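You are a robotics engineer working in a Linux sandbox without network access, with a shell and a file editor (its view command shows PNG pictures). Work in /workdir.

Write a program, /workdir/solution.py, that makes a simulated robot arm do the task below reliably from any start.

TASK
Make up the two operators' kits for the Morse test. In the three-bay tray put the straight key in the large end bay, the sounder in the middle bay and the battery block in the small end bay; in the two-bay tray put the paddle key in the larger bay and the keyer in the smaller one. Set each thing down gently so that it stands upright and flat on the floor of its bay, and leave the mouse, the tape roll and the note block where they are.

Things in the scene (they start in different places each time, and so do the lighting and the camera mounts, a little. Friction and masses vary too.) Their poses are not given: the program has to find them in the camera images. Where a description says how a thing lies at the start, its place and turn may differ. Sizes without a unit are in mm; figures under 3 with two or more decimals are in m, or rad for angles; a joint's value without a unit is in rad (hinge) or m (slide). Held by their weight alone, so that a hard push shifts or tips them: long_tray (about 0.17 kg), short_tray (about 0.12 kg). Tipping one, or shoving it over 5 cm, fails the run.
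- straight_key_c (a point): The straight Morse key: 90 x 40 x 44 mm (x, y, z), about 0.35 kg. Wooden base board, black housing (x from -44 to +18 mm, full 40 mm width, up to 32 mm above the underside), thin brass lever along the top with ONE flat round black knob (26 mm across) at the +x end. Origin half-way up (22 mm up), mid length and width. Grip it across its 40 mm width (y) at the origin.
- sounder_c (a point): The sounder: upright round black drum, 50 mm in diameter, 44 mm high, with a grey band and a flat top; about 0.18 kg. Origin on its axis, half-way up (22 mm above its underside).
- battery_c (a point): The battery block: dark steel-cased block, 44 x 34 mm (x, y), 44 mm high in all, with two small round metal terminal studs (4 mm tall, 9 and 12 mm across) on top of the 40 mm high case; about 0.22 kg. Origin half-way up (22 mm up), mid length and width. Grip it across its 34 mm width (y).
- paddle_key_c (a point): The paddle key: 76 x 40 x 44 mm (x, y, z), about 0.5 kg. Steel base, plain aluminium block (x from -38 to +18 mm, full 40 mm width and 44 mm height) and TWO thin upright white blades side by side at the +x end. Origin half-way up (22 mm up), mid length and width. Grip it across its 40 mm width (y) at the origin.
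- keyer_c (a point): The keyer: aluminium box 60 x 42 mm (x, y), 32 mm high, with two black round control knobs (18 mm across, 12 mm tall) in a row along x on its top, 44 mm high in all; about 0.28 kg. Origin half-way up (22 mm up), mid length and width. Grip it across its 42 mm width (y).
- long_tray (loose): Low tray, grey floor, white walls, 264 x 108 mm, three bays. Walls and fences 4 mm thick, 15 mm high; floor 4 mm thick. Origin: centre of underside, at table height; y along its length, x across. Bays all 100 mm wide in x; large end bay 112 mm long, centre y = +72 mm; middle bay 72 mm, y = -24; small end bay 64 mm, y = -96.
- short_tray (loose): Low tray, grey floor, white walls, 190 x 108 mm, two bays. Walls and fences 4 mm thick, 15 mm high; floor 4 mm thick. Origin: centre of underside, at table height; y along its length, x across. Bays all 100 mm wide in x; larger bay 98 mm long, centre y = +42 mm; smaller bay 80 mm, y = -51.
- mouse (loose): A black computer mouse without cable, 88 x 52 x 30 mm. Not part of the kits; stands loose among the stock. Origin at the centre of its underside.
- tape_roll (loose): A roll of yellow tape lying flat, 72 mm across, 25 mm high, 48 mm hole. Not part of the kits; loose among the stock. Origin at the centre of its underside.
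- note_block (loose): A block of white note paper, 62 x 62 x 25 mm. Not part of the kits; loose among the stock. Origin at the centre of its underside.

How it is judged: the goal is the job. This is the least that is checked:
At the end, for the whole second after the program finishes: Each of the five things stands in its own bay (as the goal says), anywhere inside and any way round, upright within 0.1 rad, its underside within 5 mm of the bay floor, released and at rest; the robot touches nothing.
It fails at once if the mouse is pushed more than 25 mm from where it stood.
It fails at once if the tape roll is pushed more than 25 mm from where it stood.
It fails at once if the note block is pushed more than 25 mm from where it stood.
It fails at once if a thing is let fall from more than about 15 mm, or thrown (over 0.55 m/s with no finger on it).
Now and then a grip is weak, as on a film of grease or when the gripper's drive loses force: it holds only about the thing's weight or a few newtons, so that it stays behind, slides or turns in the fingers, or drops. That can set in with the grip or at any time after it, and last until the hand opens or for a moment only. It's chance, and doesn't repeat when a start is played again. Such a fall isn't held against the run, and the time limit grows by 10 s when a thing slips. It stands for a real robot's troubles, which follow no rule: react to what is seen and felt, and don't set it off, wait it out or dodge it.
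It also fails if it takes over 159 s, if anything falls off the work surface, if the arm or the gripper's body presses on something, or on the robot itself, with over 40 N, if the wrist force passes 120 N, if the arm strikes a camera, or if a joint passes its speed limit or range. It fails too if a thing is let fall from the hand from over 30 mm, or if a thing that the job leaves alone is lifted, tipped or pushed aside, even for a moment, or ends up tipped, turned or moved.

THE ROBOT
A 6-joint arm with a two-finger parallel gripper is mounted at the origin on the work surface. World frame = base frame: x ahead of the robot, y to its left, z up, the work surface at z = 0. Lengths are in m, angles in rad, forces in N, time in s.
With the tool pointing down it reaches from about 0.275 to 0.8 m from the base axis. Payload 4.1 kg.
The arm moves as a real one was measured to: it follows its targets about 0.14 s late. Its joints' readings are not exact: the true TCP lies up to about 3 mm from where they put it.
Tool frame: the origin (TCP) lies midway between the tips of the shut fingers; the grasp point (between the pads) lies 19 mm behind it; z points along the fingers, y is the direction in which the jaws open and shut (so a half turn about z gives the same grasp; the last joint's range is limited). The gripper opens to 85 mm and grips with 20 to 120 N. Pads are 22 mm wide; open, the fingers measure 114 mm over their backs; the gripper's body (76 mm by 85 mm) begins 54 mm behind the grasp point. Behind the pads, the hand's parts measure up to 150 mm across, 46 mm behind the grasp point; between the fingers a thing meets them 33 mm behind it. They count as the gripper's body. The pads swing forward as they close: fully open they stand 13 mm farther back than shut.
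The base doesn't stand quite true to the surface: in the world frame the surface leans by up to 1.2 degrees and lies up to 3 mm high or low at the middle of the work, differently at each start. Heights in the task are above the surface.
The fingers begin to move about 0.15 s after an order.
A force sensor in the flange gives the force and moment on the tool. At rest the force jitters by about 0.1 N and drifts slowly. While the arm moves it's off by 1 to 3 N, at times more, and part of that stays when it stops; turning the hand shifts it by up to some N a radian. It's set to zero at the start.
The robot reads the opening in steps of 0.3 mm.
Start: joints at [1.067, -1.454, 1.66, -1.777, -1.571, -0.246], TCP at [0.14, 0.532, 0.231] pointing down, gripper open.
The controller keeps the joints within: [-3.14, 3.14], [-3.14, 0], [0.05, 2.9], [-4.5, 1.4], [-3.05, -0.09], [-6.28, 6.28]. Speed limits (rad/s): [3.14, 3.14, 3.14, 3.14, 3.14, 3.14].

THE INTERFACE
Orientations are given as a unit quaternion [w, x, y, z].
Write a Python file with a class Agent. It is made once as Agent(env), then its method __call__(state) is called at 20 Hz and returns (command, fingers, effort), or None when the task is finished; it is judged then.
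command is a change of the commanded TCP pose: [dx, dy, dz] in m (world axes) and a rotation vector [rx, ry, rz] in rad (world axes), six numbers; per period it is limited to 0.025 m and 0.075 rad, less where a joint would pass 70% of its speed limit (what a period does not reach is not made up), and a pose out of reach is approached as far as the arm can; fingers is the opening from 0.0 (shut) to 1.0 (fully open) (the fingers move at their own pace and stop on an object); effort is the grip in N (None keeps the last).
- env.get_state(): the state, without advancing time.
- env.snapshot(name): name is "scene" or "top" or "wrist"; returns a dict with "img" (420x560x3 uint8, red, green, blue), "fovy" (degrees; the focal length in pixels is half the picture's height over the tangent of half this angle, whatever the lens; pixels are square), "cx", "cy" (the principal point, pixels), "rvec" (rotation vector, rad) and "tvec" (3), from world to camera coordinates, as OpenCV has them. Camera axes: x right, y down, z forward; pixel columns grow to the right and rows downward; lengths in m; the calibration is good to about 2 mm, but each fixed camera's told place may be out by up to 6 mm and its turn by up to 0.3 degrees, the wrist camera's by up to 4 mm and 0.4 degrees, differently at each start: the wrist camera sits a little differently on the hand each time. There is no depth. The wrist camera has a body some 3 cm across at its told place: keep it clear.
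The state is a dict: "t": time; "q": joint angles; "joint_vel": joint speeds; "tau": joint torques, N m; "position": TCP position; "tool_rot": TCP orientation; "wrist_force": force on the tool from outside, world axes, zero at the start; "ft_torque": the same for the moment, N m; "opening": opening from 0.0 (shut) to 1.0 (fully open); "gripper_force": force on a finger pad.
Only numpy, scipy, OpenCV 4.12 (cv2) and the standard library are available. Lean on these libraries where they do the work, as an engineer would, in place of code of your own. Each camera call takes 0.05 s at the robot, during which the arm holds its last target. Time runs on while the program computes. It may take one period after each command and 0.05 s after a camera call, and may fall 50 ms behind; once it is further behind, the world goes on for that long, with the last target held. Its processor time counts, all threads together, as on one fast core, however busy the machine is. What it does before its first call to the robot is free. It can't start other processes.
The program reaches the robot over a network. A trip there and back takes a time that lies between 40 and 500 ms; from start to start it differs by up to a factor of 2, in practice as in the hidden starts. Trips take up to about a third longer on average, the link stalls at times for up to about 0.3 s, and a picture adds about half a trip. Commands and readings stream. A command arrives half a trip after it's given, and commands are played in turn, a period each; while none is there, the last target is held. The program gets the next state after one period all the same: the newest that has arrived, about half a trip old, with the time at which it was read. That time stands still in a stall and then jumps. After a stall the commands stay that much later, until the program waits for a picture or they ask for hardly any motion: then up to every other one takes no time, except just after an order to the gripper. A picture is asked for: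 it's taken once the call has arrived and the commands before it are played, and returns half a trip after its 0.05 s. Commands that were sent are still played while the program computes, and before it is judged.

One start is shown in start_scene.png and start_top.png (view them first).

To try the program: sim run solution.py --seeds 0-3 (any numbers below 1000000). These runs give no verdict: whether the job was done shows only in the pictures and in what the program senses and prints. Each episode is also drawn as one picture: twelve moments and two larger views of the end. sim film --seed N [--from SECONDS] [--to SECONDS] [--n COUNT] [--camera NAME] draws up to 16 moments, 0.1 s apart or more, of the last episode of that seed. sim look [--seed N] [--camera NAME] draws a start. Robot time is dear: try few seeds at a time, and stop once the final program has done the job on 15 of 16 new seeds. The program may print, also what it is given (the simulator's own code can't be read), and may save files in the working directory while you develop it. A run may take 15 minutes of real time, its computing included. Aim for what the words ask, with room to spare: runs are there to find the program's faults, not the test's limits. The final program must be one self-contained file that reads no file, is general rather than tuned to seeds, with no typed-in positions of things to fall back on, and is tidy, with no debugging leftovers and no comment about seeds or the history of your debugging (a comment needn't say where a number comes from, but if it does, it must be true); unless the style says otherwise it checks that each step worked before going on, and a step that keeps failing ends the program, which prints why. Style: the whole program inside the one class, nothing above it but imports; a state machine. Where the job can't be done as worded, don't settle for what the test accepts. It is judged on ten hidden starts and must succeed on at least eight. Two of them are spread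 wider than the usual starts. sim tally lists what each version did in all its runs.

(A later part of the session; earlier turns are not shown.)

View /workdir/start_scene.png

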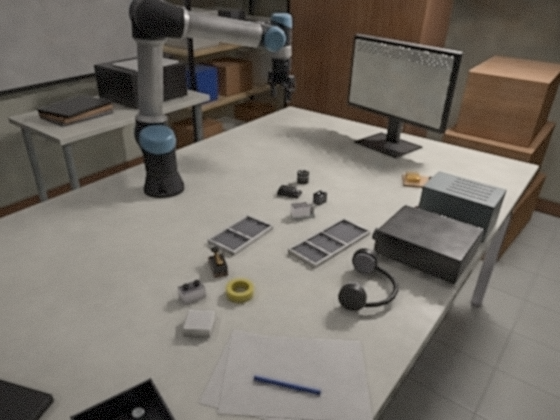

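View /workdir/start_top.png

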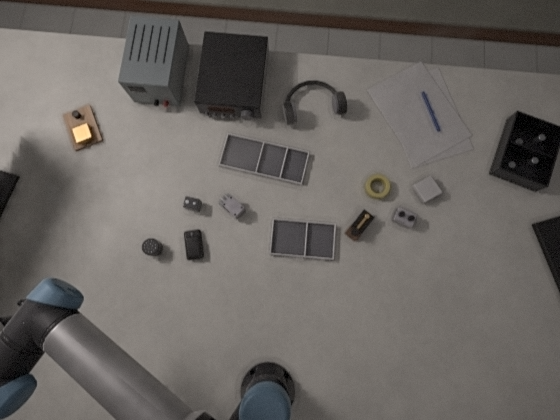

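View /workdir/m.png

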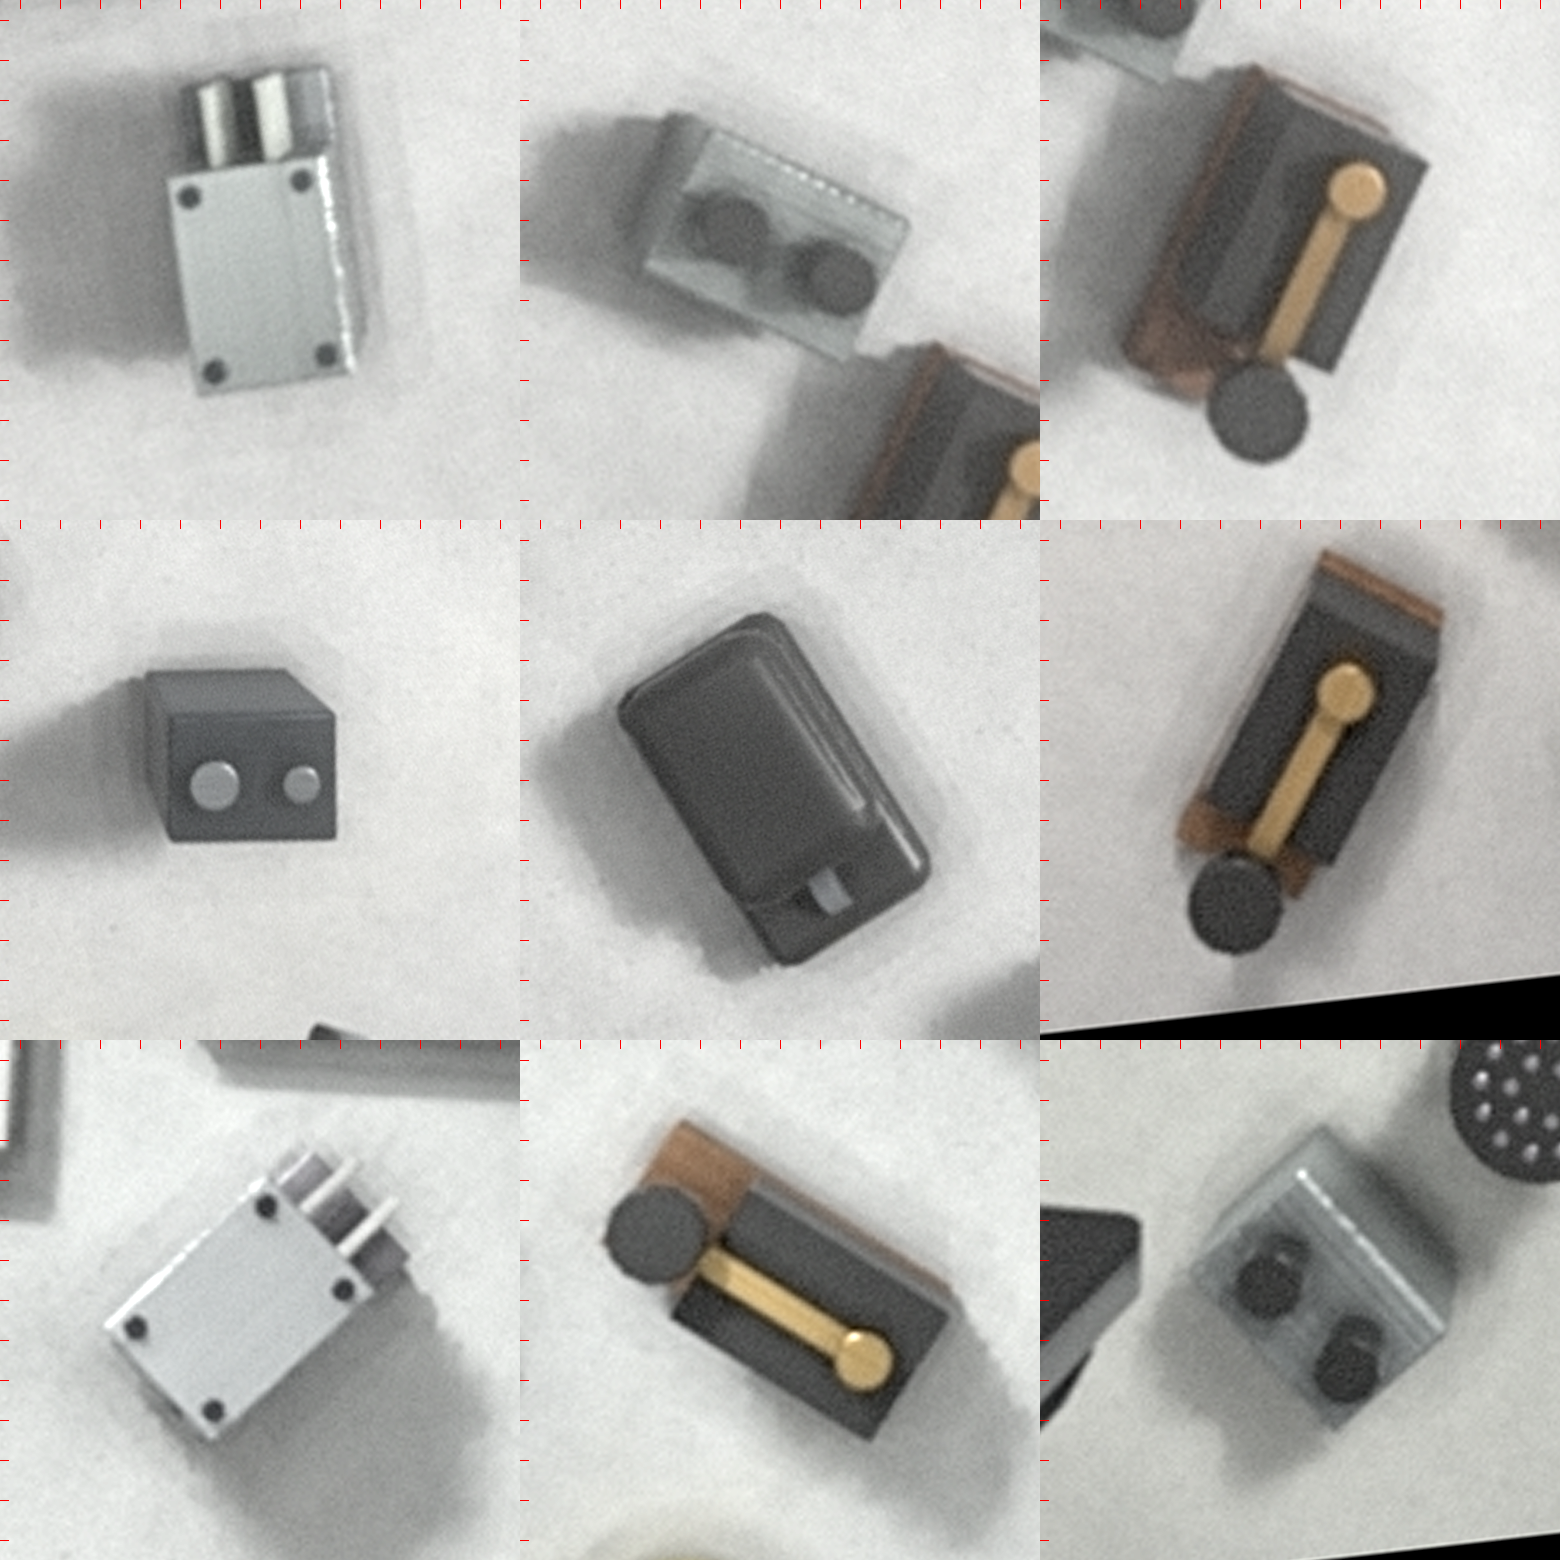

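```bash
cd /workdir; cat > part_head.py <<'E'
import cv2
import numpy as np
from scipy.ndimage import map_coordinates
from scipy.optimize import least_squares
from scipy.spatial.transform import Rotation


class Agent:
    """Makes up the two Morse kits.

    Things are found by fitting solid models to the edges in wrist camera pictures.
    Poses are 4x4 matrices in the robot's base frame, with a thing's origin on its underside.
    """

    # Brightness range of a surface as a share of the table's, and its yellowness.
    MATERIALS = {
        "table": (0.65, 1.05, 0.0), "black": (0.15, 0.50, 0.0), "steel": (0.25, 0.65, 0.0),
        "metal": (0.60, 1.40, 0.0), "white": (0.95, 1.35, 0.0), "paper": (0.85, 1.25, 0.0),
        "brass": (0.65, 1.30, 0.3), "wood": (0.35, 0.75, 0.3), "tape": (0.70, 1.05, 0.4),
        "floor": (0.40, 0.80, 0.0), "hole": (0.40, 0.90, 0.1), "grille": (0.20, 0.65, 0.0),
    }
    # Parts in mm: material, centre x, centre y, bottom, top, then a diameter or a length and a width.
    SHAPES = {
        "straight key": [("wood", 0, 0, 0, 8, 90, 40), ("black", -13, 0, 8, 32, 62, 40),
                         ("brass", 0, 0, 35, 39, 56, 8), ("brass", -28, 0, 32, 42, 14),
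                         ("black", 32, 0, 38, 44, 26)],
        "sounder": [("grille", 0, 0, 0, 44, 50)],
        "battery": [("steel", 0, 0, 0, 40, 44, 34), ("metal", 11, 0, 40, 44, 12), ("metal", -11, 0, 40, 44, 9)],
        "paddle key": [("steel", 0, 0, 0, 10, 76, 40), ("metal", -10, 0, 10, 44, 56, 40)]
                      + [("white", 28, y, 16, 40, 20, 4) for y in (-7, 7)]
                      + [("black", x, y, 44, 44.3, 6) for x in (-32, 12) for y in (-14, 14)],
        "keyer": [("metal", 0, 0, 0, 32, 60, 42)] + [("black", x, 0, 32, 44, 18) for x in (-14, 14)],
        "mouse": [("black", 0, 0, 0, 18, 88, 52), ("black", -9, 0, 18, 30, 64, 44)],
        "tape roll": [("tape", 0, 0, 0, 25, 72), ("hole", 0, 0, 25, 25.2, 48)],
        "note block": [("paper", 0, 0, 0, 25, 62, 62)],
        "long tray": [("floor", 0, 0, 0, 4, 100, 256)]
                     + [("white", x, 0, 0, 15, 4, 264) for x in (-52, 52)]
                     + [("white", 0, y, 0, 15, 100, 4) for y in (-130, -62, 14, 130)],
        "short tray": [("floor", 0, 0, 0, 4, 100, 182)]
                      + [("white", x, 0, 0, 15, 4, 190) for x in (-52, 52)]
                      + [("white", 0, y, 0, 15, 100, 4) for y in (-93, -9, 93)],
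    }
    # Where the open hand hides the wrist camera's view, in pixels.
    HAND_OUTLINE = [(20, 420), (70, 325), (155, 322), (195, 258), (245, 258), (248, 350), (290, 385),
                    (455, 385), (432, 330), (435, 258), (490, 258), (560, 305), (560, 420)]
E
cat > part_vision.py <<'E'

    # ------------------------------------------------------------------ geometry

    @staticmethod
    def frame(position=(0, 0, 0), rotvec=(0, 0, 0)):
        pose = np.eye(4)
        pose[:3, :3] = cv2.Rodrigues(np.array(rotvec, float))[0]
        pose[:3, 3] = position
        return pose

    @staticmethod
    def apply(pose, points):
        return np.asarray(points) @ pose[:3, :3].T + pose[:3, 3]

    @staticmethod
    def wrap(angle, period=2 * np.pi):
        return (angle + period / 2) % period - period / 2

    def on_table(self, x, y, z, yaw):
        return self.table @ self.frame((x, y, z), (0, 0, yaw))

    def planar(self, pose):
        """x, y, height and heading of a pose, relative to the table."""
        local = np.linalg.inv(self.table) @ pose
        return np.r_[local[:3, 3], np.arctan2(local[1, 0], local[0, 0])]

    # ------------------------------------------------------------------ solid models

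    def build_model(self, shape):
        """Bounding boxes and materials of a shape's parts, and points with tangents along their edges."""
        low, high, points, tangents = [], [], [], []
        spacing = 0.008 if len(shape[0]) == 7 and shape[0][6] > 100 else 0.003
        for _, x, y, bottom, top, *size in shape:
            half = np.array([size[0], size[-1], top - bottom]) / 2000
            centre = np.array([x, y, (bottom + top) / 2]) / 1000
            low.append(centre - half)
            high.append(centre + half)
            if len(size) == 1:
                angles = np.linspace(0, 2 * np.pi, max(8, int(2 * np.pi * half[0] / spacing)), endpoint=False)
                for side in (1, -1) if half[2] > 0.003 else (1,):
                    points += [centre + half * (np.cos(a), np.sin(a), side) for a in angles]
                    tangents += [(-np.sin(a), np.cos(a), 0) for a in angles]
                continue
            for axis in range(3):
                count = int(2 * half[axis] / spacing)
                for corner in ((1, 1), (1, -1), (-1, 1), (-1, -1)):
                    for along in np.linspace(-1, 1, count + 2)[1:-1]:
                        points.append(centre + half * np.insert(np.array(corner, float), axis, along))
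                        tangents.append(np.eye(3)[axis])
        low, high = np.array(low), np.array(high)
        return {"low": low, "high": high, "round": np.array([len(part) == 6 for part in shape]),
                "material": np.array([self.MATERIALS[part[0]] for part in shape] + [self.MATERIALS["table"]]),
                "points": np.array(points), "tangents": np.array(tangents, float),
                "size": high.max(0) - low.min(0), "centre": (high.max(0) + low.min(0)) / 2}

    @staticmethod
    def cast(model, eye, targets):
        """Rays from eye to targets: how far each is from its first hit, and the part (-1: none) and face hit."""
        rays = (targets - eye)[:, None, :] + 1e-12
        ends = (model["low"] - eye) / rays, (model["high"] - eye) / rays
        enter, leave = np.minimum(*ends), np.maximum(*ends)
        drums = model["round"]
        if drums.any():
            offset = eye[:2] - (model["low"] + model["high"])[drums, :2] / 2
            radius = (model["high"] - model["low"])[drums, 0] / 2
            a, b = (rays[..., :2] ** 2).sum(-1), rays[:, 0, :2] @ offset.T
            square = b * b - a * ((offset ** 2).sum(-1) - radius ** 2)
            root = np.sign(square) * np.sqrt(np.abs(square))
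            enter[:, drums, :2], leave[:, drums, :2] = ((-b - root) / a)[..., None], ((root - b) / a)[..., None]
        reach = enter.max(-1)
        reach[reach > leave.min(-1)] = np.inf
        part, rows = reach.argmin(1), np.arange(len(targets))
        gap = (reach[rows, part] - 1) * np.linalg.norm(rays[:, 0], axis=1)
        return gap, np.where(np.isfinite(gap), part, -1), enter[rows, part].argmax(-1)

    def surface(self, model, eye, targets, up):
        """Depth gap, part, face and expected look of what the rays show; upright faces may be in shade."""
        gap, part, face = self.cast(model, eye, targets)
        look = model["material"][part].copy()
        look[(part >= 0) & (face != np.abs(up).argmax()), :2] *= (0.5, 0.9)
        return gap, part, face, look

    def visible_edges(self, model, eye, up):
        """Edge points seen from eye: their normals, the sign of the brightness step (0: unknown), weights."""
        points, tangents = model["points"], model["tangents"]
        if abs(up[2]) < 0.7 and model["round"][0]:
            flank = np.array([-eye[1], eye[0], 0]) / np.hypot(*eye[:2]) * model["size"][0] / 2
            lines = [side * flank + (0, 0, z) for side in (1, -1) for z in np.arange(0.003, model["size"][2], 0.003)]
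            points, tangents = np.r_[points, lines], np.r_[tangents, [(0, 0, 1)] * len(lines)]
        normals = np.cross(tangents, points - eye)
        span = np.linalg.norm(normals, axis=1)
        normals /= span[:, None] + 1e-12
        gap, part, face, look = self.surface(model, eye, np.r_[points + 0.0006 * normals, points - 0.0006 * normals], up)
        gap, part, face = gap.reshape(2, -1), part.reshape(2, -1), face.reshape(2, -1)
        step = np.subtract(*look[:, :2].mean(1).reshape(2, -1))
        sign = np.sign(step) * (np.abs(step) > 0.22)
        seen = (gap.min(0) > -0.004) & (gap.min(0) < 0.004) & (span > 0.35 * np.linalg.norm(points - eye, axis=1))
        seen &= (sign != 0) | (face[0] != face[1]) | (gap.max(0) > 0.004)
        height = points @ up
        weight = np.where(sign != 0, 1.0, np.where(gap.max(0) > 0.004, 0.7, 0.3))
        weight[height < height.min() + 0.002] *= 0.4
        return points[seen], normals[seen], sign[seen], weight[seen]

    # ------------------------------------------------------------------ pictures

    def make_view(self, shot, hidden):
        """A snapshot prepared for measuring; hidden lists the outlines of the pixels to be ignored."""
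        image = cv2.GaussianBlur(shot["img"].astype(np.float32), (0, 0), 0.8)
        grey = image.mean(2)
        mask = np.zeros(grey.shape, np.uint8)
        mask[3:-3, 3:-3] = 1
        for outline in hidden:
            cv2.fillPoly(mask, [np.int32(outline)], 0)
        small = np.where(mask > 0, grey, np.median(grey[mask > 0]))[::8, ::8]
        table = cv2.resize(percentile_filter(small, 70, 25), grey.shape[::-1])
        focal = grey.shape[0] / 2 / np.tan(np.radians(shot["fovy"]) / 2)
        return {"tone": grey / table, "yellow": (image[..., 0] - image[..., 2]) / (image[..., 0] + image[..., 2] + 20),
                "mask": mask, "told": self.frame(shot["tvec"], shot["rvec"]),
                "K": np.array([[focal, 0, shot["cx"]], [0, focal, shot["cy"]], [0, 0, 1]])}

    def camera(self, view):
        return self.mount @ view["told"]

    def project(self, view, to_camera, points):
        pixels = self.apply(to_camera, points) @ view["K"].T
        return pixels[:, :2] / pixels[:, 2:]

    @staticmethod
    def sample(image, pixels, order=1):
        return map_coordinates(image, [pixels[..., 1], pixels[..., 0]], order=order)

    def match_edges(self, name, view, pose, radius):
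        """For each visible edge point of a model, the best fitting picture edge within radius pixels."""
        model, to_camera = self.models[name], self.camera(view) @ pose
        middle = self.project(view, to_camera, [model["centre"]])[0]
        if np.abs(middle - view["K"][:2, 2]).max() > 420:
            return None
        points, normals, sign, weight = self.visible_edges(model, np.linalg.inv(to_camera)[:3, 3], pose[2, :3])
        pixels = self.project(view, to_camera, points)
        across = normals @ to_camera[:2, :3].T
        across /= np.linalg.norm(across, axis=1)[:, None]
        keep = self.sample(view["mask"], pixels, 0) > 0
        if keep.sum() < 12:
            return None
        share = weight[keep].sum() / weight.sum()
        points, sign, weight, pixels, across = points[keep], sign[keep], weight[keep], pixels[keep], across[keep]
        steps = np.arange(-radius - 1, radius + 1.1, 0.5)
        lines = pixels[:, None] + steps[:, None] * across[:, None]
        profile = self.sample(view["tone"], lines)
        slope = np.gradient(profile, 0.5, axis=1)
        slope = np.where(sign[:, None] != 0, sign[:, None] * slope, np.abs(slope)).clip(0)
        peak = (slope[:, 1:-1] >= slope[:, :-2]) & (slope[:, 1:-1] > slope[:, 2:])
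        peak &= (self.sample(view["mask"], lines, 0) > 0)[:, 1:-1]
        strength = peak * (slope ** 2 / (slope ** 2 + 0.02 ** 2))[:, 1:-1]
        merit = strength * np.exp(-0.5 * (steps[1:-1] / radius) ** 2)
        best, rows = merit.argmax(1), np.arange(len(points))
        before, at, after = (slope[rows, best + k] for k in range(3))
        shift = steps[best + 1] + 0.25 * ((after - before) / (2 * at - before - after + 1e-9)).clip(-1, 1)
        found = pixels + shift[:, None] * across
        along = 1.5 * across[:, ::-1] * (1, -1)
        sideways = np.abs(self.sample(view["tone"], found + along) - self.sample(view["tone"], found - along)) / 3
        strength = strength[rows, best] * at ** 2 / (at ** 2 + 3 * sideways ** 2 + 1e-9)
        return {"view": view, "points": points, "across": across, "found": found, "share": share,
                "weight": weight * strength,
                "support": np.average(strength * np.exp(-0.5 * (shift / 1.5) ** 2), weights=weight)}

    def edge_errors(self, match, to_camera):
        miss = self.project(match["view"], to_camera, match["points"]) - match["found"]
        return (miss * match["across"]).sum(1) * np.sqrt(match["weight"])

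    def colour_error(self, name, view, pose):
        """How far the brightness and hue inside a model's outline are from those of its materials."""
        model, to_camera = self.models[name], self.camera(view) @ pose
        points = model["centre"] + self.scatter * model["size"]
        _, part, _, look = self.surface(model, np.linalg.inv(to_camera)[:3, 3], points, pose[2, :3])
        pixels = self.project(view, to_camera, points)
        keep = (part >= 0) & (self.sample(view["mask"], pixels, 0) > 0)
        if not keep.any():
            return 0.0
        pixels, look = pixels[keep], look[keep]
        tone = self.sample(view["tone"], pixels)
        error = np.abs(tone - tone.clip(look[:, 0], look[:, 1]))
        return np.mean(error + (np.abs(self.sample(view["yellow"], pixels) - look[:, 2]) - 0.12).clip(0))

    def quality(self, name, views, pose):
        """How well the pictures bear out a pose: near 1 for a perfect match, 0 if it isn't in them."""
        matches = [m for m in (self.match_edges(name, view, pose, 2) for view in views) if m and m["share"] > 0.3]
        if not matches:
            return 0.0
        marks = [m["support"] - 2 * self.colour_error(name, m["view"], pose) for m in matches]
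        return np.average(marks, weights=[m["share"] ** 2 for m in matches])

    def fit(self, name, views, pose, freedom, radii=(5, 3, 2), axes=None):
        """Refine a pose. freedom: how far it may shift along and turn about the axes (the table's by default)."""
        freedom = np.array(freedom, float)
        free = freedom > 0
        pivot = (self.table if axes is None else axes).copy()
        pivot[:3, 3] = self.apply(pose, self.models[name]["centre"])
        local = np.linalg.inv(pivot) @ pose

        def moved(values):
            change = np.zeros(6)
            change[free] = values * freedom[free]
            return pivot @ self.frame(change[:3], change[3:]) @ local

        def errors(values):
            trial = moved(values)
            return np.concatenate([self.edge_errors(m, self.camera(m["view"]) @ trial) for m in matches] + [values])

        values = np.zeros(free.sum())
        for radius in radii:
            matches = [m for m in (self.match_edges(name, view, moved(values), radius) for view in views) if m]
            if not matches:
                break
            values = least_squares(errors, values, loss="cauchy", f_scale=0.4 * radius, max_nfev=4).x
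        return moved(values)

    def edge_maps(self, views, corner, shape, height):
        """Strength of edges facing each of 16 ways, on a grid laid on a level above the table."""
        maps = np.zeros((16, *shape), np.float32)
        for view in views:
            level = self.camera(view) @ self.on_table(*corner, height, 0)
            warp = view["K"] @ (level[:3, [0, 1, 3]] * (self.CELL / 2, self.CELL / 2, 1))
            size, flags = (2 * shape[1], 2 * shape[0]), cv2.WARP_INVERSE_MAP | cv2.INTER_LINEAR
            tone = cv2.warpPerspective(view["tone"], warp, size, flags=flags, borderMode=cv2.BORDER_REPLICATE)
            mask = cv2.warpPerspective(view["mask"], warp, size, flags=flags)
            x, y, w, h = (2 * (value // 2) for value in cv2.boundingRect(mask))
            if not w or not h:
                continue
            tone, mask = tone[y:y + h, x:x + w], mask[y:y + h, x:x + w]
            slope, angle = cv2.cartToPolar(cv2.Sobel(tone, -1, 1, 0) / 8, cv2.Sobel(tone, -1, 0, 1) / 8)
            strength = mask * slope ** 2 / (slope ** 2 + 0.03 ** 2)
            for way in range(16):
                facing = strength * (4 * np.cos(angle - way * np.pi / 8) - 3).clip(0)
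                window = maps[way, y // 2:(y + h) // 2, x // 2:(x + w) // 2]
                np.maximum(window, cv2.dilate(facing, np.ones((3, 3)))[::2, ::2], out=window)
        return maps

    def search(self, name, views, area, cache, rest=np.eye(4), count=4):
        """The most promising poses of a thing lying as rest says, within area (x0, y0, x1, y1) on the table."""
        model, pad = self.models[name], 60
        points, normals, sign, weight = self.visible_edges(model, rest[2, :3] * 5 + 1e-4, rest[2, :3])
        points, normals = self.apply(rest, points), normals @ rest[:3, :3].T
        rows, cols = int((area[3] - area[1]) / self.CELL), int((area[2] - area[0]) / self.CELL)
        corner = np.array(area[:2]) - pad * self.CELL
        chosen = np.unique(np.linspace(0, len(points) - 1, 70).astype(int))
        levels = np.round(points[:, 2] / 0.008 - 0.3).astype(int)
        for level in set(levels) - set(cache):
            signed = self.edge_maps(views, corner, (rows + 2 * pad, cols + 2 * pad), (level + 0.3) * 0.008)
            cache[level] = np.uint8(255 * np.r_[signed, np.maximum(signed[:8], signed[8:])])
        chosen = chosen[weight[chosen] > 0.5]
        best, best_yaw = np.zeros((rows, cols), np.uint16), np.zeros((rows, cols))
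        turns = 1 if model["round"][0] and rest[2, 2] ** 2 > 0.5 else 120 if name in self.TRAYS else 40
        for yaw in np.arange(turns) * 2 * np.pi / turns:
            cells = np.round(self.apply(self.frame(rotvec=(0, 0, yaw)), points)[:, :2] / self.CELL).astype(int) + pad
            ways = np.round((np.arctan2(normals[:, 1], normals[:, 0]) + yaw) / (np.pi / 8) + 8 * (sign < 0)).astype(int)
            ways = np.where(sign != 0, ways % 16, 16 + ways % 8)
            total = np.zeros((rows, cols), np.uint16)
            for i in chosen:
                total += cache[levels[i]][ways[i], cells[i, 1]:cells[i, 1] + rows, cells[i, 0]:cells[i, 0] + cols]
            best_yaw[total > best] = yaw
            best = np.maximum(best, total)
        poses = []
        for _ in range(count):
            row, col = np.unravel_index(best.argmax(), best.shape)
            poses.append(self.on_table(area[0] + col * self.CELL, area[1] + row * self.CELL, 0, best_yaw[row, col]) @ rest)
            cv2.circle(best, (int(col), int(row)), 5, 0, -1)
        return poses

    def find_all(self, views):
        """The best match for every model, no two of them on one spot."""
        cache, candidates, poses = {}, [], {}
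        for name in self.models:
            for pose in self.search(name, views, self.WORK_AREA, cache):
                pose = self.fit(name, views, pose, (0.01, 0.01, 0.005, 0, 0, 0.2), (4, 2))
                candidates.append((self.quality(name, views, pose), name, pose))
        self.candidates = candidates
        for mark, name, pose in sorted(candidates, key=lambda candidate: -candidate[0]):
            rivals = [other for key, other in poses.items() if (key in self.TRAYS) == (name in self.TRAYS)]
            if mark > self.GOOD_MATCH and name not in poses and all(
                    np.linalg.norm(other[:2, 3] - pose[:2, 3]) > 0.04 for other in rivals):
                poses[name] = pose
        return poses

    def calibrate(self, views):
        """Adjust the table's plane, the camera's mount and all poses together to the pictures."""
        names = list(self.poses)
        start = np.array([self.planar(self.poses[name])[[0, 1, 3]] for name in names])
        spread = np.r_[0.003, 0.012, 0.012, [0.003] * 3, [0.004] * 3, [0.02, 0.02, 0.2] * len(names)]
        middle = self.frame((np.mean(self.WORK_AREA[::2]), 0, 0))

        def adopt(values):
            change = values * spread
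            self.table = middle @ self.frame((0, 0, change[0]), (*change[1:3], 0)) @ np.linalg.inv(middle)
            self.mount = self.frame(change[3:6], change[6:9])
            for name, (x, y, yaw) in zip(names, start + change[9:].reshape(-1, 3)):
                self.poses[name] = self.on_table(x, y, 0, yaw)

        def errors(values):
            adopt(values)
            return np.concatenate([self.edge_errors(m, self.camera(m["view"]) @ self.poses[name])
                                   for name, m in matches] + [3 * values])

        values = np.zeros(len(spread))
        for radius in (6, 3, 2):
            matches = []
            for name in names:
                for view in views:
                    pose = self.poses[name]
                    if radius > 3:
                        pose = self.fit(name, [view], pose, (0.01, 0.01, 0, 0, 0, 0.02), (10, 5))
                    match = self.match_edges(name, view, pose, min(radius, 3))
                    if match and match["share"] > 0.3 and match["support"] > 0.3:
                        matches.append((name, match))
            values = least_squares(errors, values, loss="soft_l1", f_scale=0.7, max_nfev=5).x
            adopt(values)
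        self.cal = values * spread; self.res = errors(values); self.matches = matches
E
sed -i 's/import map_coordinates/import map_coordinates, percentile_filter/' part_head.py
cat > part_tmp.py <<'E'
    CELL = 0.0025
    WORK_AREA = (0.25, -0.55, 0.80, 0.55)
    TRAYS = ("long tray", "short tray")
    GOOD_MATCH = 0.3
    def __init__(self, env):
        cv2.setNumThreads(1)
        self.models = {name: self.build_model(shape) for name, shape in self.SHAPES.items()}
        self.scatter = np.random.default_rng(0).uniform(-0.5, 0.5, (250, 3))
        self.table, self.mount = np.eye(4), np.eye(4)
E
cat part_head.py part_tmp.py part_vision.py > vis.py
cat > tv.py <<'E'
import os; os.environ['OMP_NUM_THREADS']='1'; os.environ['OPENBLAS_NUM_THREADS']='1'
import pickle,time,sys,numpy as np,cv2
from vis import Agent
def draw(a,shot,view,poses,s=1.5):
    im=cv2.resize(shot['img'][...,::-1],None,fx=s,fy=s,interpolation=cv2.INTER_CUBIC)
    for n,p in poses.items():
        tc=a.camera(view)@p
        P,N,sg,w=a.visible_edges(a.models[n],np.linalg.inv(tc)[:3,3],p[2,:3])
        for q,k in zip(a.project(view,tc,P),sg):
            if np.abs(q).max()<2000: cv2.circle(im,tuple(int(v) for v in np.round((q+.5)*s-.5)),0 if s<2 else 1,(0,255,0) if k else (0,0,255),-1)
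    return im
if __name__=='__main__':
  for f in sys.argv[1:]:
    rec,_=pickle.load(open(f'data/{f}.pkl','rb')); a=Agent(None)
    shots=rec[3:9]
    t=time.time(); V=[a.make_view(r,[a.HAND_OUTLINE]) for r in shots]; t1=time.time()
    a.poses=a.find_all(V[:4]); t2=time.time()
    for n in a.models: print('  ',n.ljust(13),' | '.join('%.2f (%.0f %.0f %.0f %.0f)'%(q,*(a.planar(p)*[1e3,1e3,1e3,57.3])) for q,m,p in a.candidates if m==n))
    a.calibrate(V); t3=time.time()
    print(f,'times %.2f %.2f %.2f'%(t1-t,t2-t1,t3-t2),(a.cal[:9]*1e3).round(1),'med res',np.median(np.abs(a.res)).round(3),[round(a.quality(n,V,p),2) for n,p in a.poses.items()])
    ims=[draw(a,r,v,a.poses) for r,v in zip(shots,V)]
    cv2.imwrite(f'm_{f}.png',np.vstack([np.hstack(ims[i:i+2]) for i in (0,2,4)]))
E
python3 tv.py s0 s1 s2 s3 s4
```

```text
   straight key  0.56 (515 -427 -4 -118) | 0.15 (564 -133 9 -10) | -0.07 (520 -410 -8 -107) | -0.02 (574 -75 -0 -9)
   sounder       0.88 (343 -380 -20 0) | 0.21 (595 -317 0 -1) | 0.45 (358 392 -7 -0) | 0.08 (590 -301 -10 -0)
   battery       0.77 (347 394 -11 -125) | 0.26 (523 -406 6 62) | 0.06 (572 201 0 101) | -0.05 (577 227 -2 -15)
   paddle key    0.50 (602 208 4 165) | -0.12 (514 -426 -4 60) | 0.13 (513 -13 -4 91) | 0.02 (564 -73 -0 -2)
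   keyer         0.46 (362 256 4 -121) | -0.04 (523 -415 -4 61) | 0.07 (371 247 -4 72) | 0.13 (353 -377 0 -0)
   mouse         0.61 (586 431 -13 48) | 0.06 (363 242 2 -107) | 0.20 (520 -427 -2 -108) | -0.01 (602 208 3 164)
   tape roll     0.35 (598 -312 -3 6) | -0.18 (369 249 1 1) | 0.17 (588 -303 8 0) | -0.25 (365 237 -0 0)
   note block    0.68 (633 -448 0 15) | -0.21 (367 250 4 58) | -0.17 (554 -107 3 81) | -0.10 (473 -5 6 -7)
   long tray     0.78 (458 100 -1 -8) | 0.55 (451 52 -1 171) | 0.49 (456 90 -1 -8) | 0.33 (576 -97 -4 -9)
   short tray    0.60 (581 -66 -4 -9) | 0.53 (463 134 9 -8) | 0.35 (578 -85 -0 171) | 0.54 (461 121 -4 -8)
s0 times 0.26 2.19 0.66 [-0.9 13.  -8.6  2.7  0.8  2.8 -4.9 -3.3 -3. ] med res 0.328 [np.float64(0.77), np.float64(0.77), np.float64(0.74), np.float64(0.48), np.float64(0.53), np.float64(0.65), np.float64(0.3), np.float64(0.44), np.float64(0.31), np.float64(0.46)]
   straight key  0.70 (482 -383 -6 95) | -0.21 (470 -5 1 172) | -0.12 (657 105 5 -1) | 0.40 (484 -409 -5 -86)
   sounder       0.73 (565 -412 -2 -11) | 0.22 (588 -246 -4 -1) | 0.04 (581 -233 -4 8) | 0.29 (392 -287 -3 1)
   battery       0.88 (403 299 -3 -71) | 0.27 (562 -407 -1 11) | 0.46 (483 -402 3 -86) | 0.33 (562 -417 6 -2)
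   paddle key    0.79 (546 323 0 112) | -0.10 (371 -262 -6 -36) | 0.49 (553 305 1 -69) | 0.13 (661 110 -0 179)
   keyer         0.67 (554 434 -12 -35) | -0.01 (359 -262 0 138) | 0.02 (561 -401 -4 101) | 0.08 (562 -414 3 -82)
   mouse         0.47 (363 -263 -8 -42) | 0.16 (668 -6 8 -179) | 0.27 (350 -251 -9 138) | 0.12 (697 -21 -2 -90)
   tape roll     0.44 (590 -238 -5 -1) | 0.06 (578 -231 -0 1) | -0.29 (353 -252 -1 3) | -0.37 (364 -262 4 0)
   note block    0.92 (409 405 0 -122) | -0.01 (690 -10 -2 0) | 0.07 (653 -10 -2 -180) | 0.11 (645 57 4 -180)
   long tray     0.67 (669 88 -0 0) | 0.39 (669 71 1 0) | 0.41 (669 40 -1 180) | 0.39 (457 -124 -0 -7)
   short tray    0.75 (461 -94 -3 -7) | 0.47 (669 118 1 0) | 0.48 (669 94 0 180) | 0.38 (669 17 0 180)
s1 times 0.21 1.80 0.65 [ -1.8  13.  -18.3   3.4   0.4   1.2  -1.3 -10.3  20.5] med res 0.321 [np.float64(0.92), np.float64(0.87), np.float64(0.8), np.float64(0.81), np.float64(0.81), np.float64(0.75), np.float64(0.78), np.float64(0.67), np.float64(0.45), np.float64(0.69)]
   straight key  0.50 (512 176 -0 -24) | 0.07 (667 -135 10 174) | 0.12 (514 -132 8 171) | -0.04 (529 -38 1 171)
   sounder       0.27 (544 -265 -2 -6) | 0.88 (409 345 -12 -0) | 0.05 (540 -251 -5 -1) | 0.39 (486 382 -5 -0)
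   battery       0.83 (485 391 -5 22) | 0.40 (496 185 1 155) | 0.00 (699 14 -0 3) | 0.06 (646 -77 5 -5)
   paddle key    0.44 (535 -404 3 -38) | 0.27 (522 -392 5 139) | 0.07 (661 -73 -1 -1) | 0.06 (510 -107 0 -1)
   keyer         0.00 (500 181 -3 155) | 0.10 (507 195 0 157) | 0.06 (644 -157 -2 173) | 0.23 (558 -70 -2 -98)
   mouse         0.54 (623 -457 6 79) | 0.34 (510 175 -6 -24) | 0.32 (518 -139 -3 172) | 0.12 (658 -19 -0 83)
   tape roll     0.47 (545 -258 -3 0) | 0.10 (413 346 23 0) | 0.01 (535 -248 1 5) | -0.23 (538 -142 -1 1)
   note block    0.62 (424 -228 -10 -103) | 0.03 (534 -146 -4 -8) | 0.02 (499 -141 -3 82) | -0.12 (544 -69 2 -8)
   long tray     0.62 (528 -49 -2 -7) | 0.43 (523 -97 -2 172) | 0.39 (514 -164 -3 172) | 0.38 (680 -90 -3 -7)
   short tray    0.70 (683 -67 -5 -7) | 0.39 (532 -19 -2 -6) | 0.43 (520 -119 -1 172) | 0.40 (680 -85 -3 174)
s2 times 0.19 2.04 0.80 [-2.2 -4.   8.3  3.1 -1.2  1.1 -2.7 -8.2 18.1] med res 0.302 [np.float64(0.85), np.float64(0.83), np.float64(0.82), np.float64(0.87), np.float64(0.75), np.float64(0.57), np.float64(0.65), np.float64(0.61), np.float64(0.72)]
   straight key  0.59 (376 -205 -2 55) | 0.22 (361 -226 -3 -127) | -0.04 (532 -372 -1 55) | 0.05 (665 -139 6 176)
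   sounder       0.49 (546 -356 -5 10) | 0.60 (416 395 -37 0) | 0.11 (620 -330 -6 0) | 0.01 (538 -336 -4 -0)
   battery       0.52 (631 -344 -9 -116) | 0.27 (543 -351 8 -161) | 0.37 (367 -218 2 -125) | 0.20 (540 -364 1 141)
   paddle key    0.78 (547 391 3 84) | 0.07 (533 -377 -0 43) | 0.03 (522 -366 1 43) | 0.11 (654 -82 -0 -2)
   keyer         0.67 (486 -417 -8 -48) | 0.04 (547 -350 -6 -68) | 0.02 (534 -355 -0 154) | 0.08 (530 -378 -4 53)
   mouse         0.63 (424 280 -0 -30) | 0.18 (532 -376 -8 53) | 0.08 (667 -122 -2 169) | 0.26 (379 -210 -2 52)
   tape roll     0.65 (421 393 3 -0) | -0.09 (541 -362 -3 -7) | -0.22 (541 -346 1 -12) | -0.25 (530 -352 -1 -2)
   note block    0.60 (608 267 -10 -46) | -0.17 (644 -193 -5 -176) | 0.02 (646 -120 3 174) | -0.17 (679 -194 -3 -8)
   long tray     0.71 (676 -101 -7 -6) | 0.33 (664 -100 -7 -4) | 0.44 (674 -118 -6 -6) | 0.46 (672 -149 -8 174)
   short tray    0.54 (506 -7 -4 -7) | 0.47 (677 -65 -1 -6) | 0.29 (665 -143 8 -5) | 0.33 (676 -83 -3 -6)
s3 times 0.16 2.71 0.82 [-2.6 17.9 -0.4  1.4 -2.   2.3  0.9  0.7 13.1] med res 0.382 [np.float64(0.79), np.float64(0.68), np.float64(0.63), np.float64(0.65), np.float64(0.58), np.float64(0.65), np.float64(0.56), np.float64(0.69), np.float64(0.71), np.float64(0.73)]
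   straight key  0.56 (515 -310 4 147) | 0.26 (532 -321 4 -33) | -0.11 (653 -67 -1 -91) | 0.03 (603 -83 5 -7)
   sounder       0.88 (501 423 -0 0) | 0.56 (489 -431 -23 -4) | 0.27 (612 297 -11 -11) | 0.34 (620 287 -5 1)
   battery       0.91 (617 293 -9 50) | 0.31 (528 -316 5 -33) | 0.26 (516 -309 4 148) | -0.18 (585 -139 -1 -46)
   paddle key    0.56 (578 -177 -9 42) | -0.19 (512 -312 3 152) | 0.29 (564 -191 -11 -137) | 0.19 (495 -31 4 80)
   keyer         0.59 (404 375 -1 -74) | 0.00 (523 -316 2 -33) | 0.16 (620 290 5 -39) | -0.03 (505 -306 1 151)
   mouse         0.39 (514 -313 -4 150) | 0.68 (393 -295 -9 -65) | 0.23 (531 -323 -5 -32) | 0.16 (631 279 -3 -44)
   tape roll     0.62 (489 -429 1 3) | -0.36 (526 -319 -2 -0) | -0.27 (392 -277 -4 -0) | -0.27 (624 287 -7 0)
   note block    0.82 (613 425 9 -105) | 0.06 (439 -96 2 177) | -0.00 (474 -98 1 -3) | 0.12 (477 -35 -6 -93)
   long tray     0.64 (456 -0 4 -3) | 0.37 (465 -1 2 -5) | 0.29 (609 -37 0 -4) | 0.36 (457 -48 3 179)
   short tray    0.68 (611 -5 0 -4) | 0.54 (457 22 3 -3) | 0.42 (611 -22 -2 176) | 0.49 (458 37 7 -4)
s4 times 0.17 2.52 0.76 [ 1.8 11.2 12.1  4.3  1.2 -0.9 -1.7 -9.4 19.9] med res 0.316 [np.float64(0.87), np.float64(0.84), np.float64(0.8), np.float64(0.83), np.float64(0.51), np.float64(0.82), np.float64(0.61), np.float64(0.61), np.float64(0.73), np.float64(0.72)]
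```

View /workdir/m_s2.png

```bash
cd /workdir; cat > tk.py <<'E'
from tv import *
from scipy.optimize import least_squares
class B(Agent):
    k=np.zeros(5)
    def project(s,view,tc,pts):
        p=s.apply(tc,pts); n=p[:,:2]/p[:,2:]; r2=(n*n).sum(1,keepdims=True).clip(0,1.2)
        return n*(1+s.k[0]*r2+s.k[2]*r2*r2)*view['K'][0,0]*(1+s.k[1])+view['K'][:2,2]+s.k[3:]*100
for f in ['s0','s1','s2','s3','s4']:
    rec,_=pickle.load(open(f'data/{f}.pkl','rb')); a=B(None)
    V=[a.make_view(r,[a.HAND_OUTLINE]) for r in rec[3:9]]
    a.poses=a.find_all(V[:4]); a.calibrate(V)
    names=list(a.poses); start=np.array([a.planar(a.poses[n])[[0,1,3]] for n in names])
    spread=np.r_[.003,.012,.012,[.003]*3,[.004]*3,.05,.005,.02,.01,.01,[.02,.02,.2]*len(names)]
    mid=a.frame((.525,0,0))
    def err(v):
        c=v*spread; a.table=mid@a.frame((0,0,c[0]),(*c[1:3],0))@np.linalg.inv(mid); a.mount=a.frame(c[3:6],c[6:9]); a.k=c[9:14]
        for n,(x,y,w) in zip(names,start+c[14:].reshape(-1,3)): a.poses[n]=a.on_table(x,y,0,w)
        return np.concatenate([a.edge_errors(m,a.camera(m['view'])@a.poses[n]) for n,m in M]+[v])
    v=np.zeros(len(spread)); v[:9]=a.cal[:9]/spread[:9]; M=a.matches
    for it in range(5):
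        v=least_squares(err,v,loss='soft_l1',f_scale=.5,max_nfev=8).x; e=err(v)
        M=[(n,m) for n in names for w in V for m in [a.match_edges(n,w,a.poses[n],3)] if m and m['share']>.3]
    print(f,((v*spread)[:14]*1e3).round(1),np.median(abs(e)).round(3),[round(float(a.quality(n,V,p)),2) for n,p in a.poses.items()])
E
python3 tk.py
```

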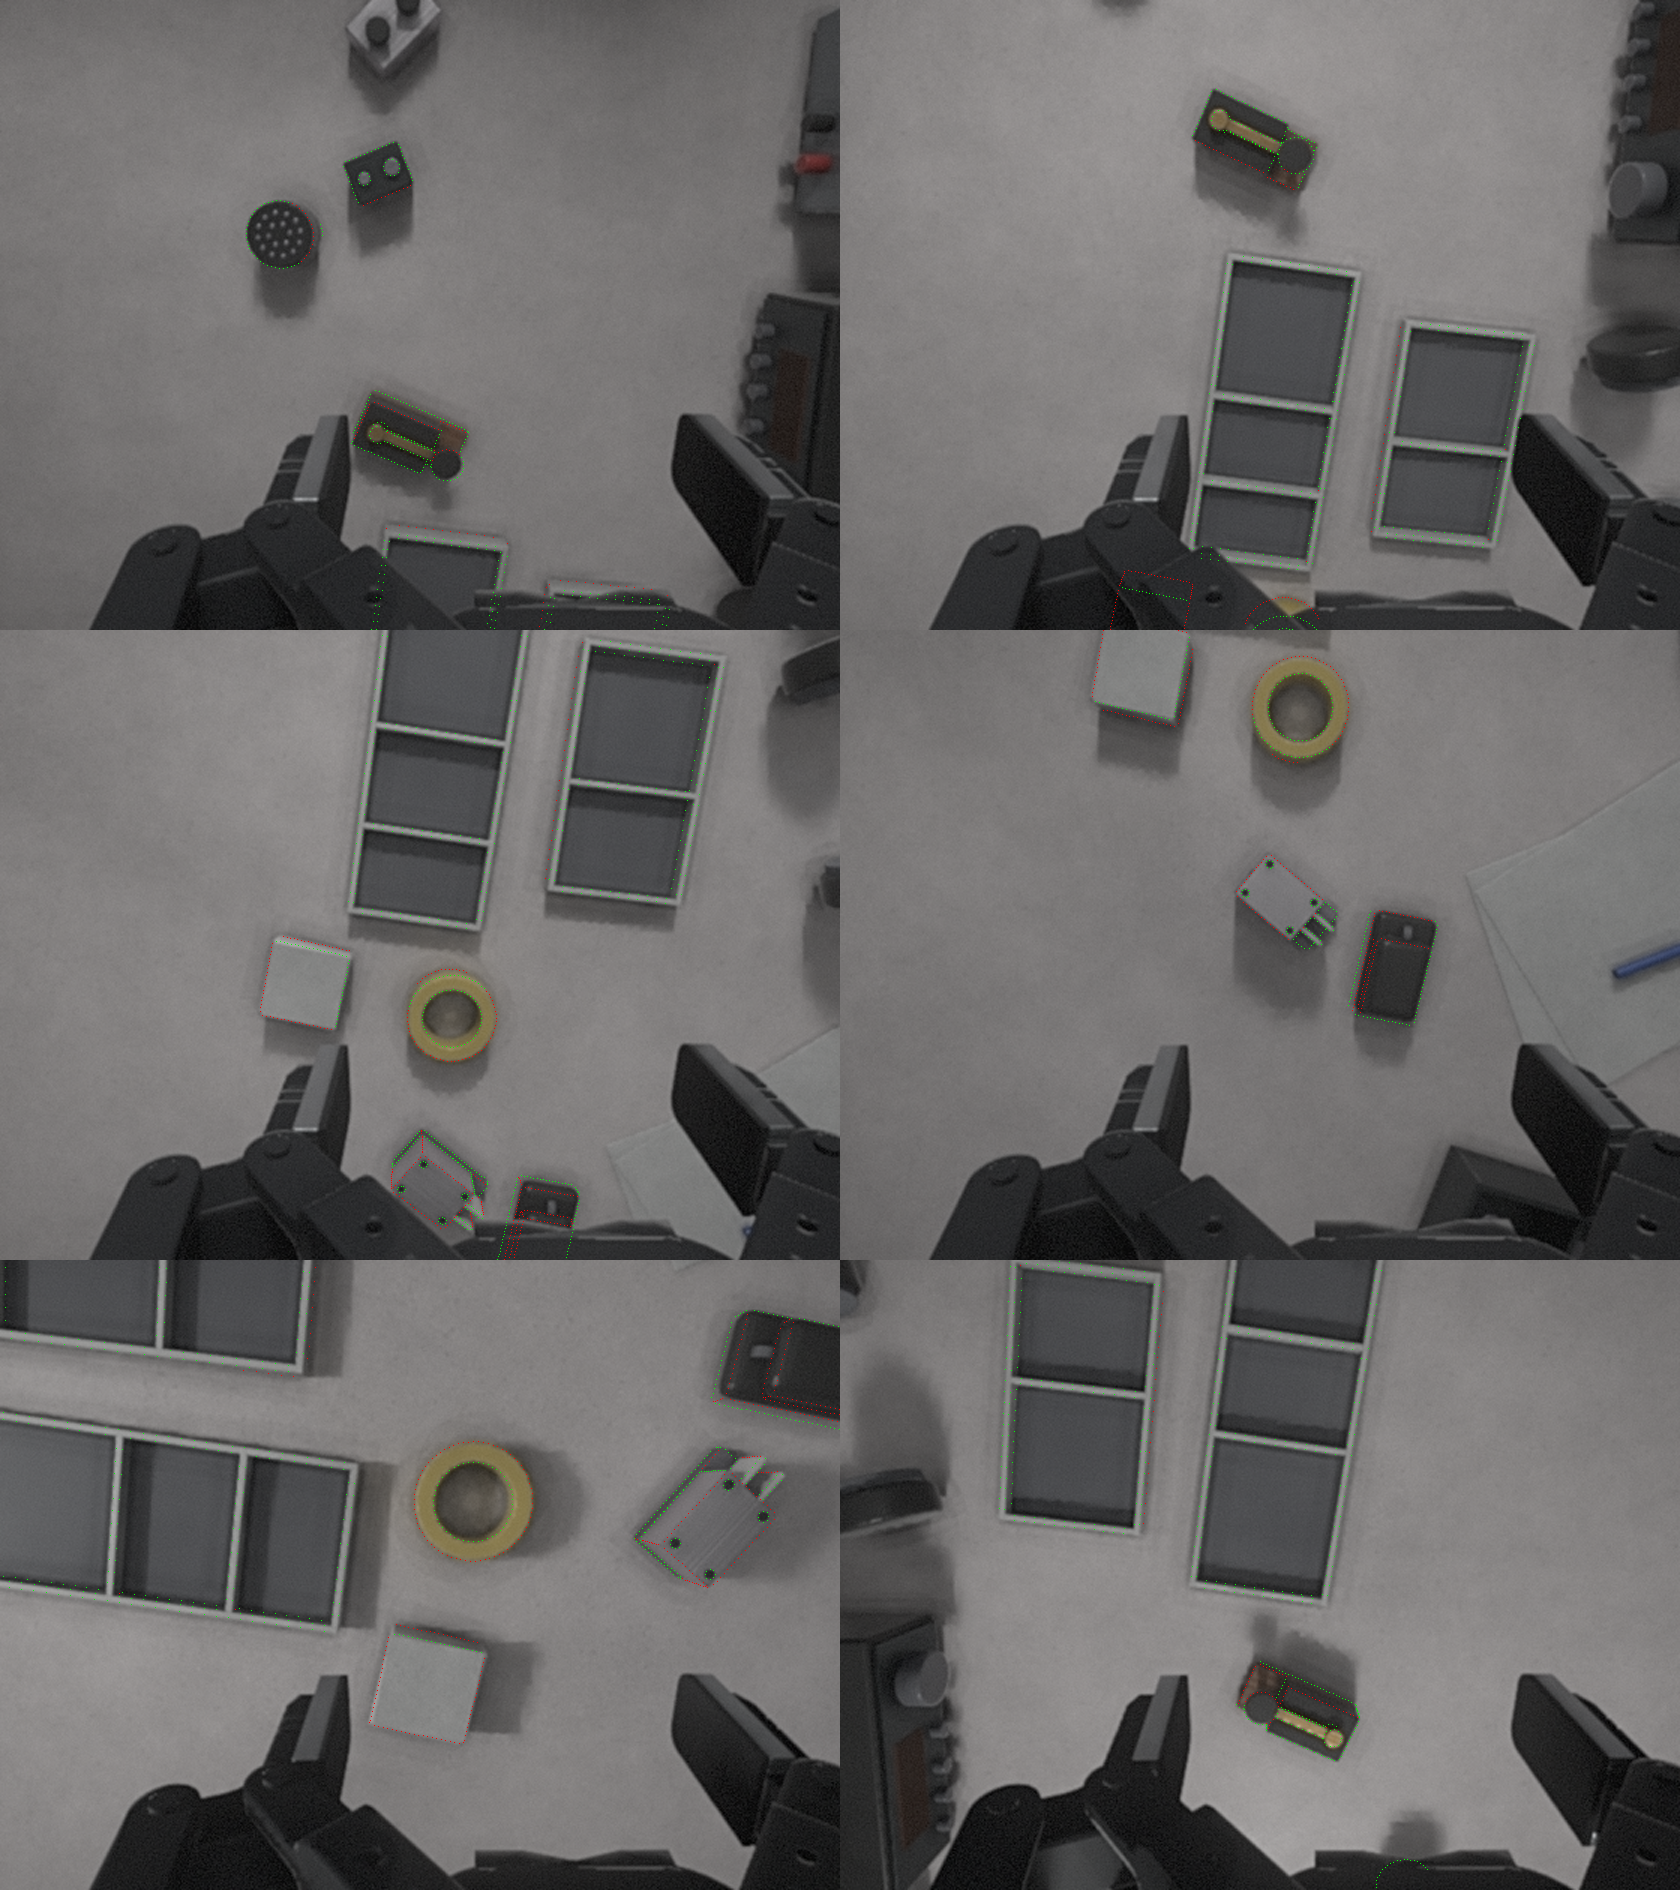

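```text
s0 [  0.9  19.   -9.1   5.5   2.1  -0.6  -2.2  -0.4  -2.7 -32.8  -4.9  36.3
 -37.5  -0.6] 0.37 [0.8, 0.78, 0.73, 0.51, 0.49, 0.65, 0.29, 0.51, 0.33, 0.48]
s1 [ -0.9  12.1 -21.1   4.3  -0.1   0.9  -0.9 -12.8  20.6  -1.6  -3.6  11.6
   1.4   5.1] 0.341 [0.92, 0.87, 0.79, 0.81, 0.8, 0.75, 0.78, 0.66, 0.44, 0.69]
s2 [ -1.6  -2.7  12.3   3.3  -1.8   1.1  -3.   -7.8  17.8  22.   -4.2 -24.6
  -2.5   4.4] 0.325 [0.84, 0.83, 0.82, 0.87, 0.75, 0.61, 0.65, 0.63, 0.72]
s3 [-0.9 22.  -0.7  2.9 -3.9  0.6  1.1 -4.9 24.8 -1.1 -7.7  7.6  0.1 12.5] 0.374 [0.8, 0.8, 0.64, 0.66, 0.51, 0.84, 0.74, 0.86, 0.81, 0.84]
s4 [ 1.   9.3 14.5  4.3  0.4 -1.  -0.4 -7.6 19.5 11.9 -1.6 -1.6 -6.2 13.8] 0.33 [0.88, 0.85, 0.8, 0.83, 0.52, 0.82, 0.63, 0.62, 0.73, 0.72]
```

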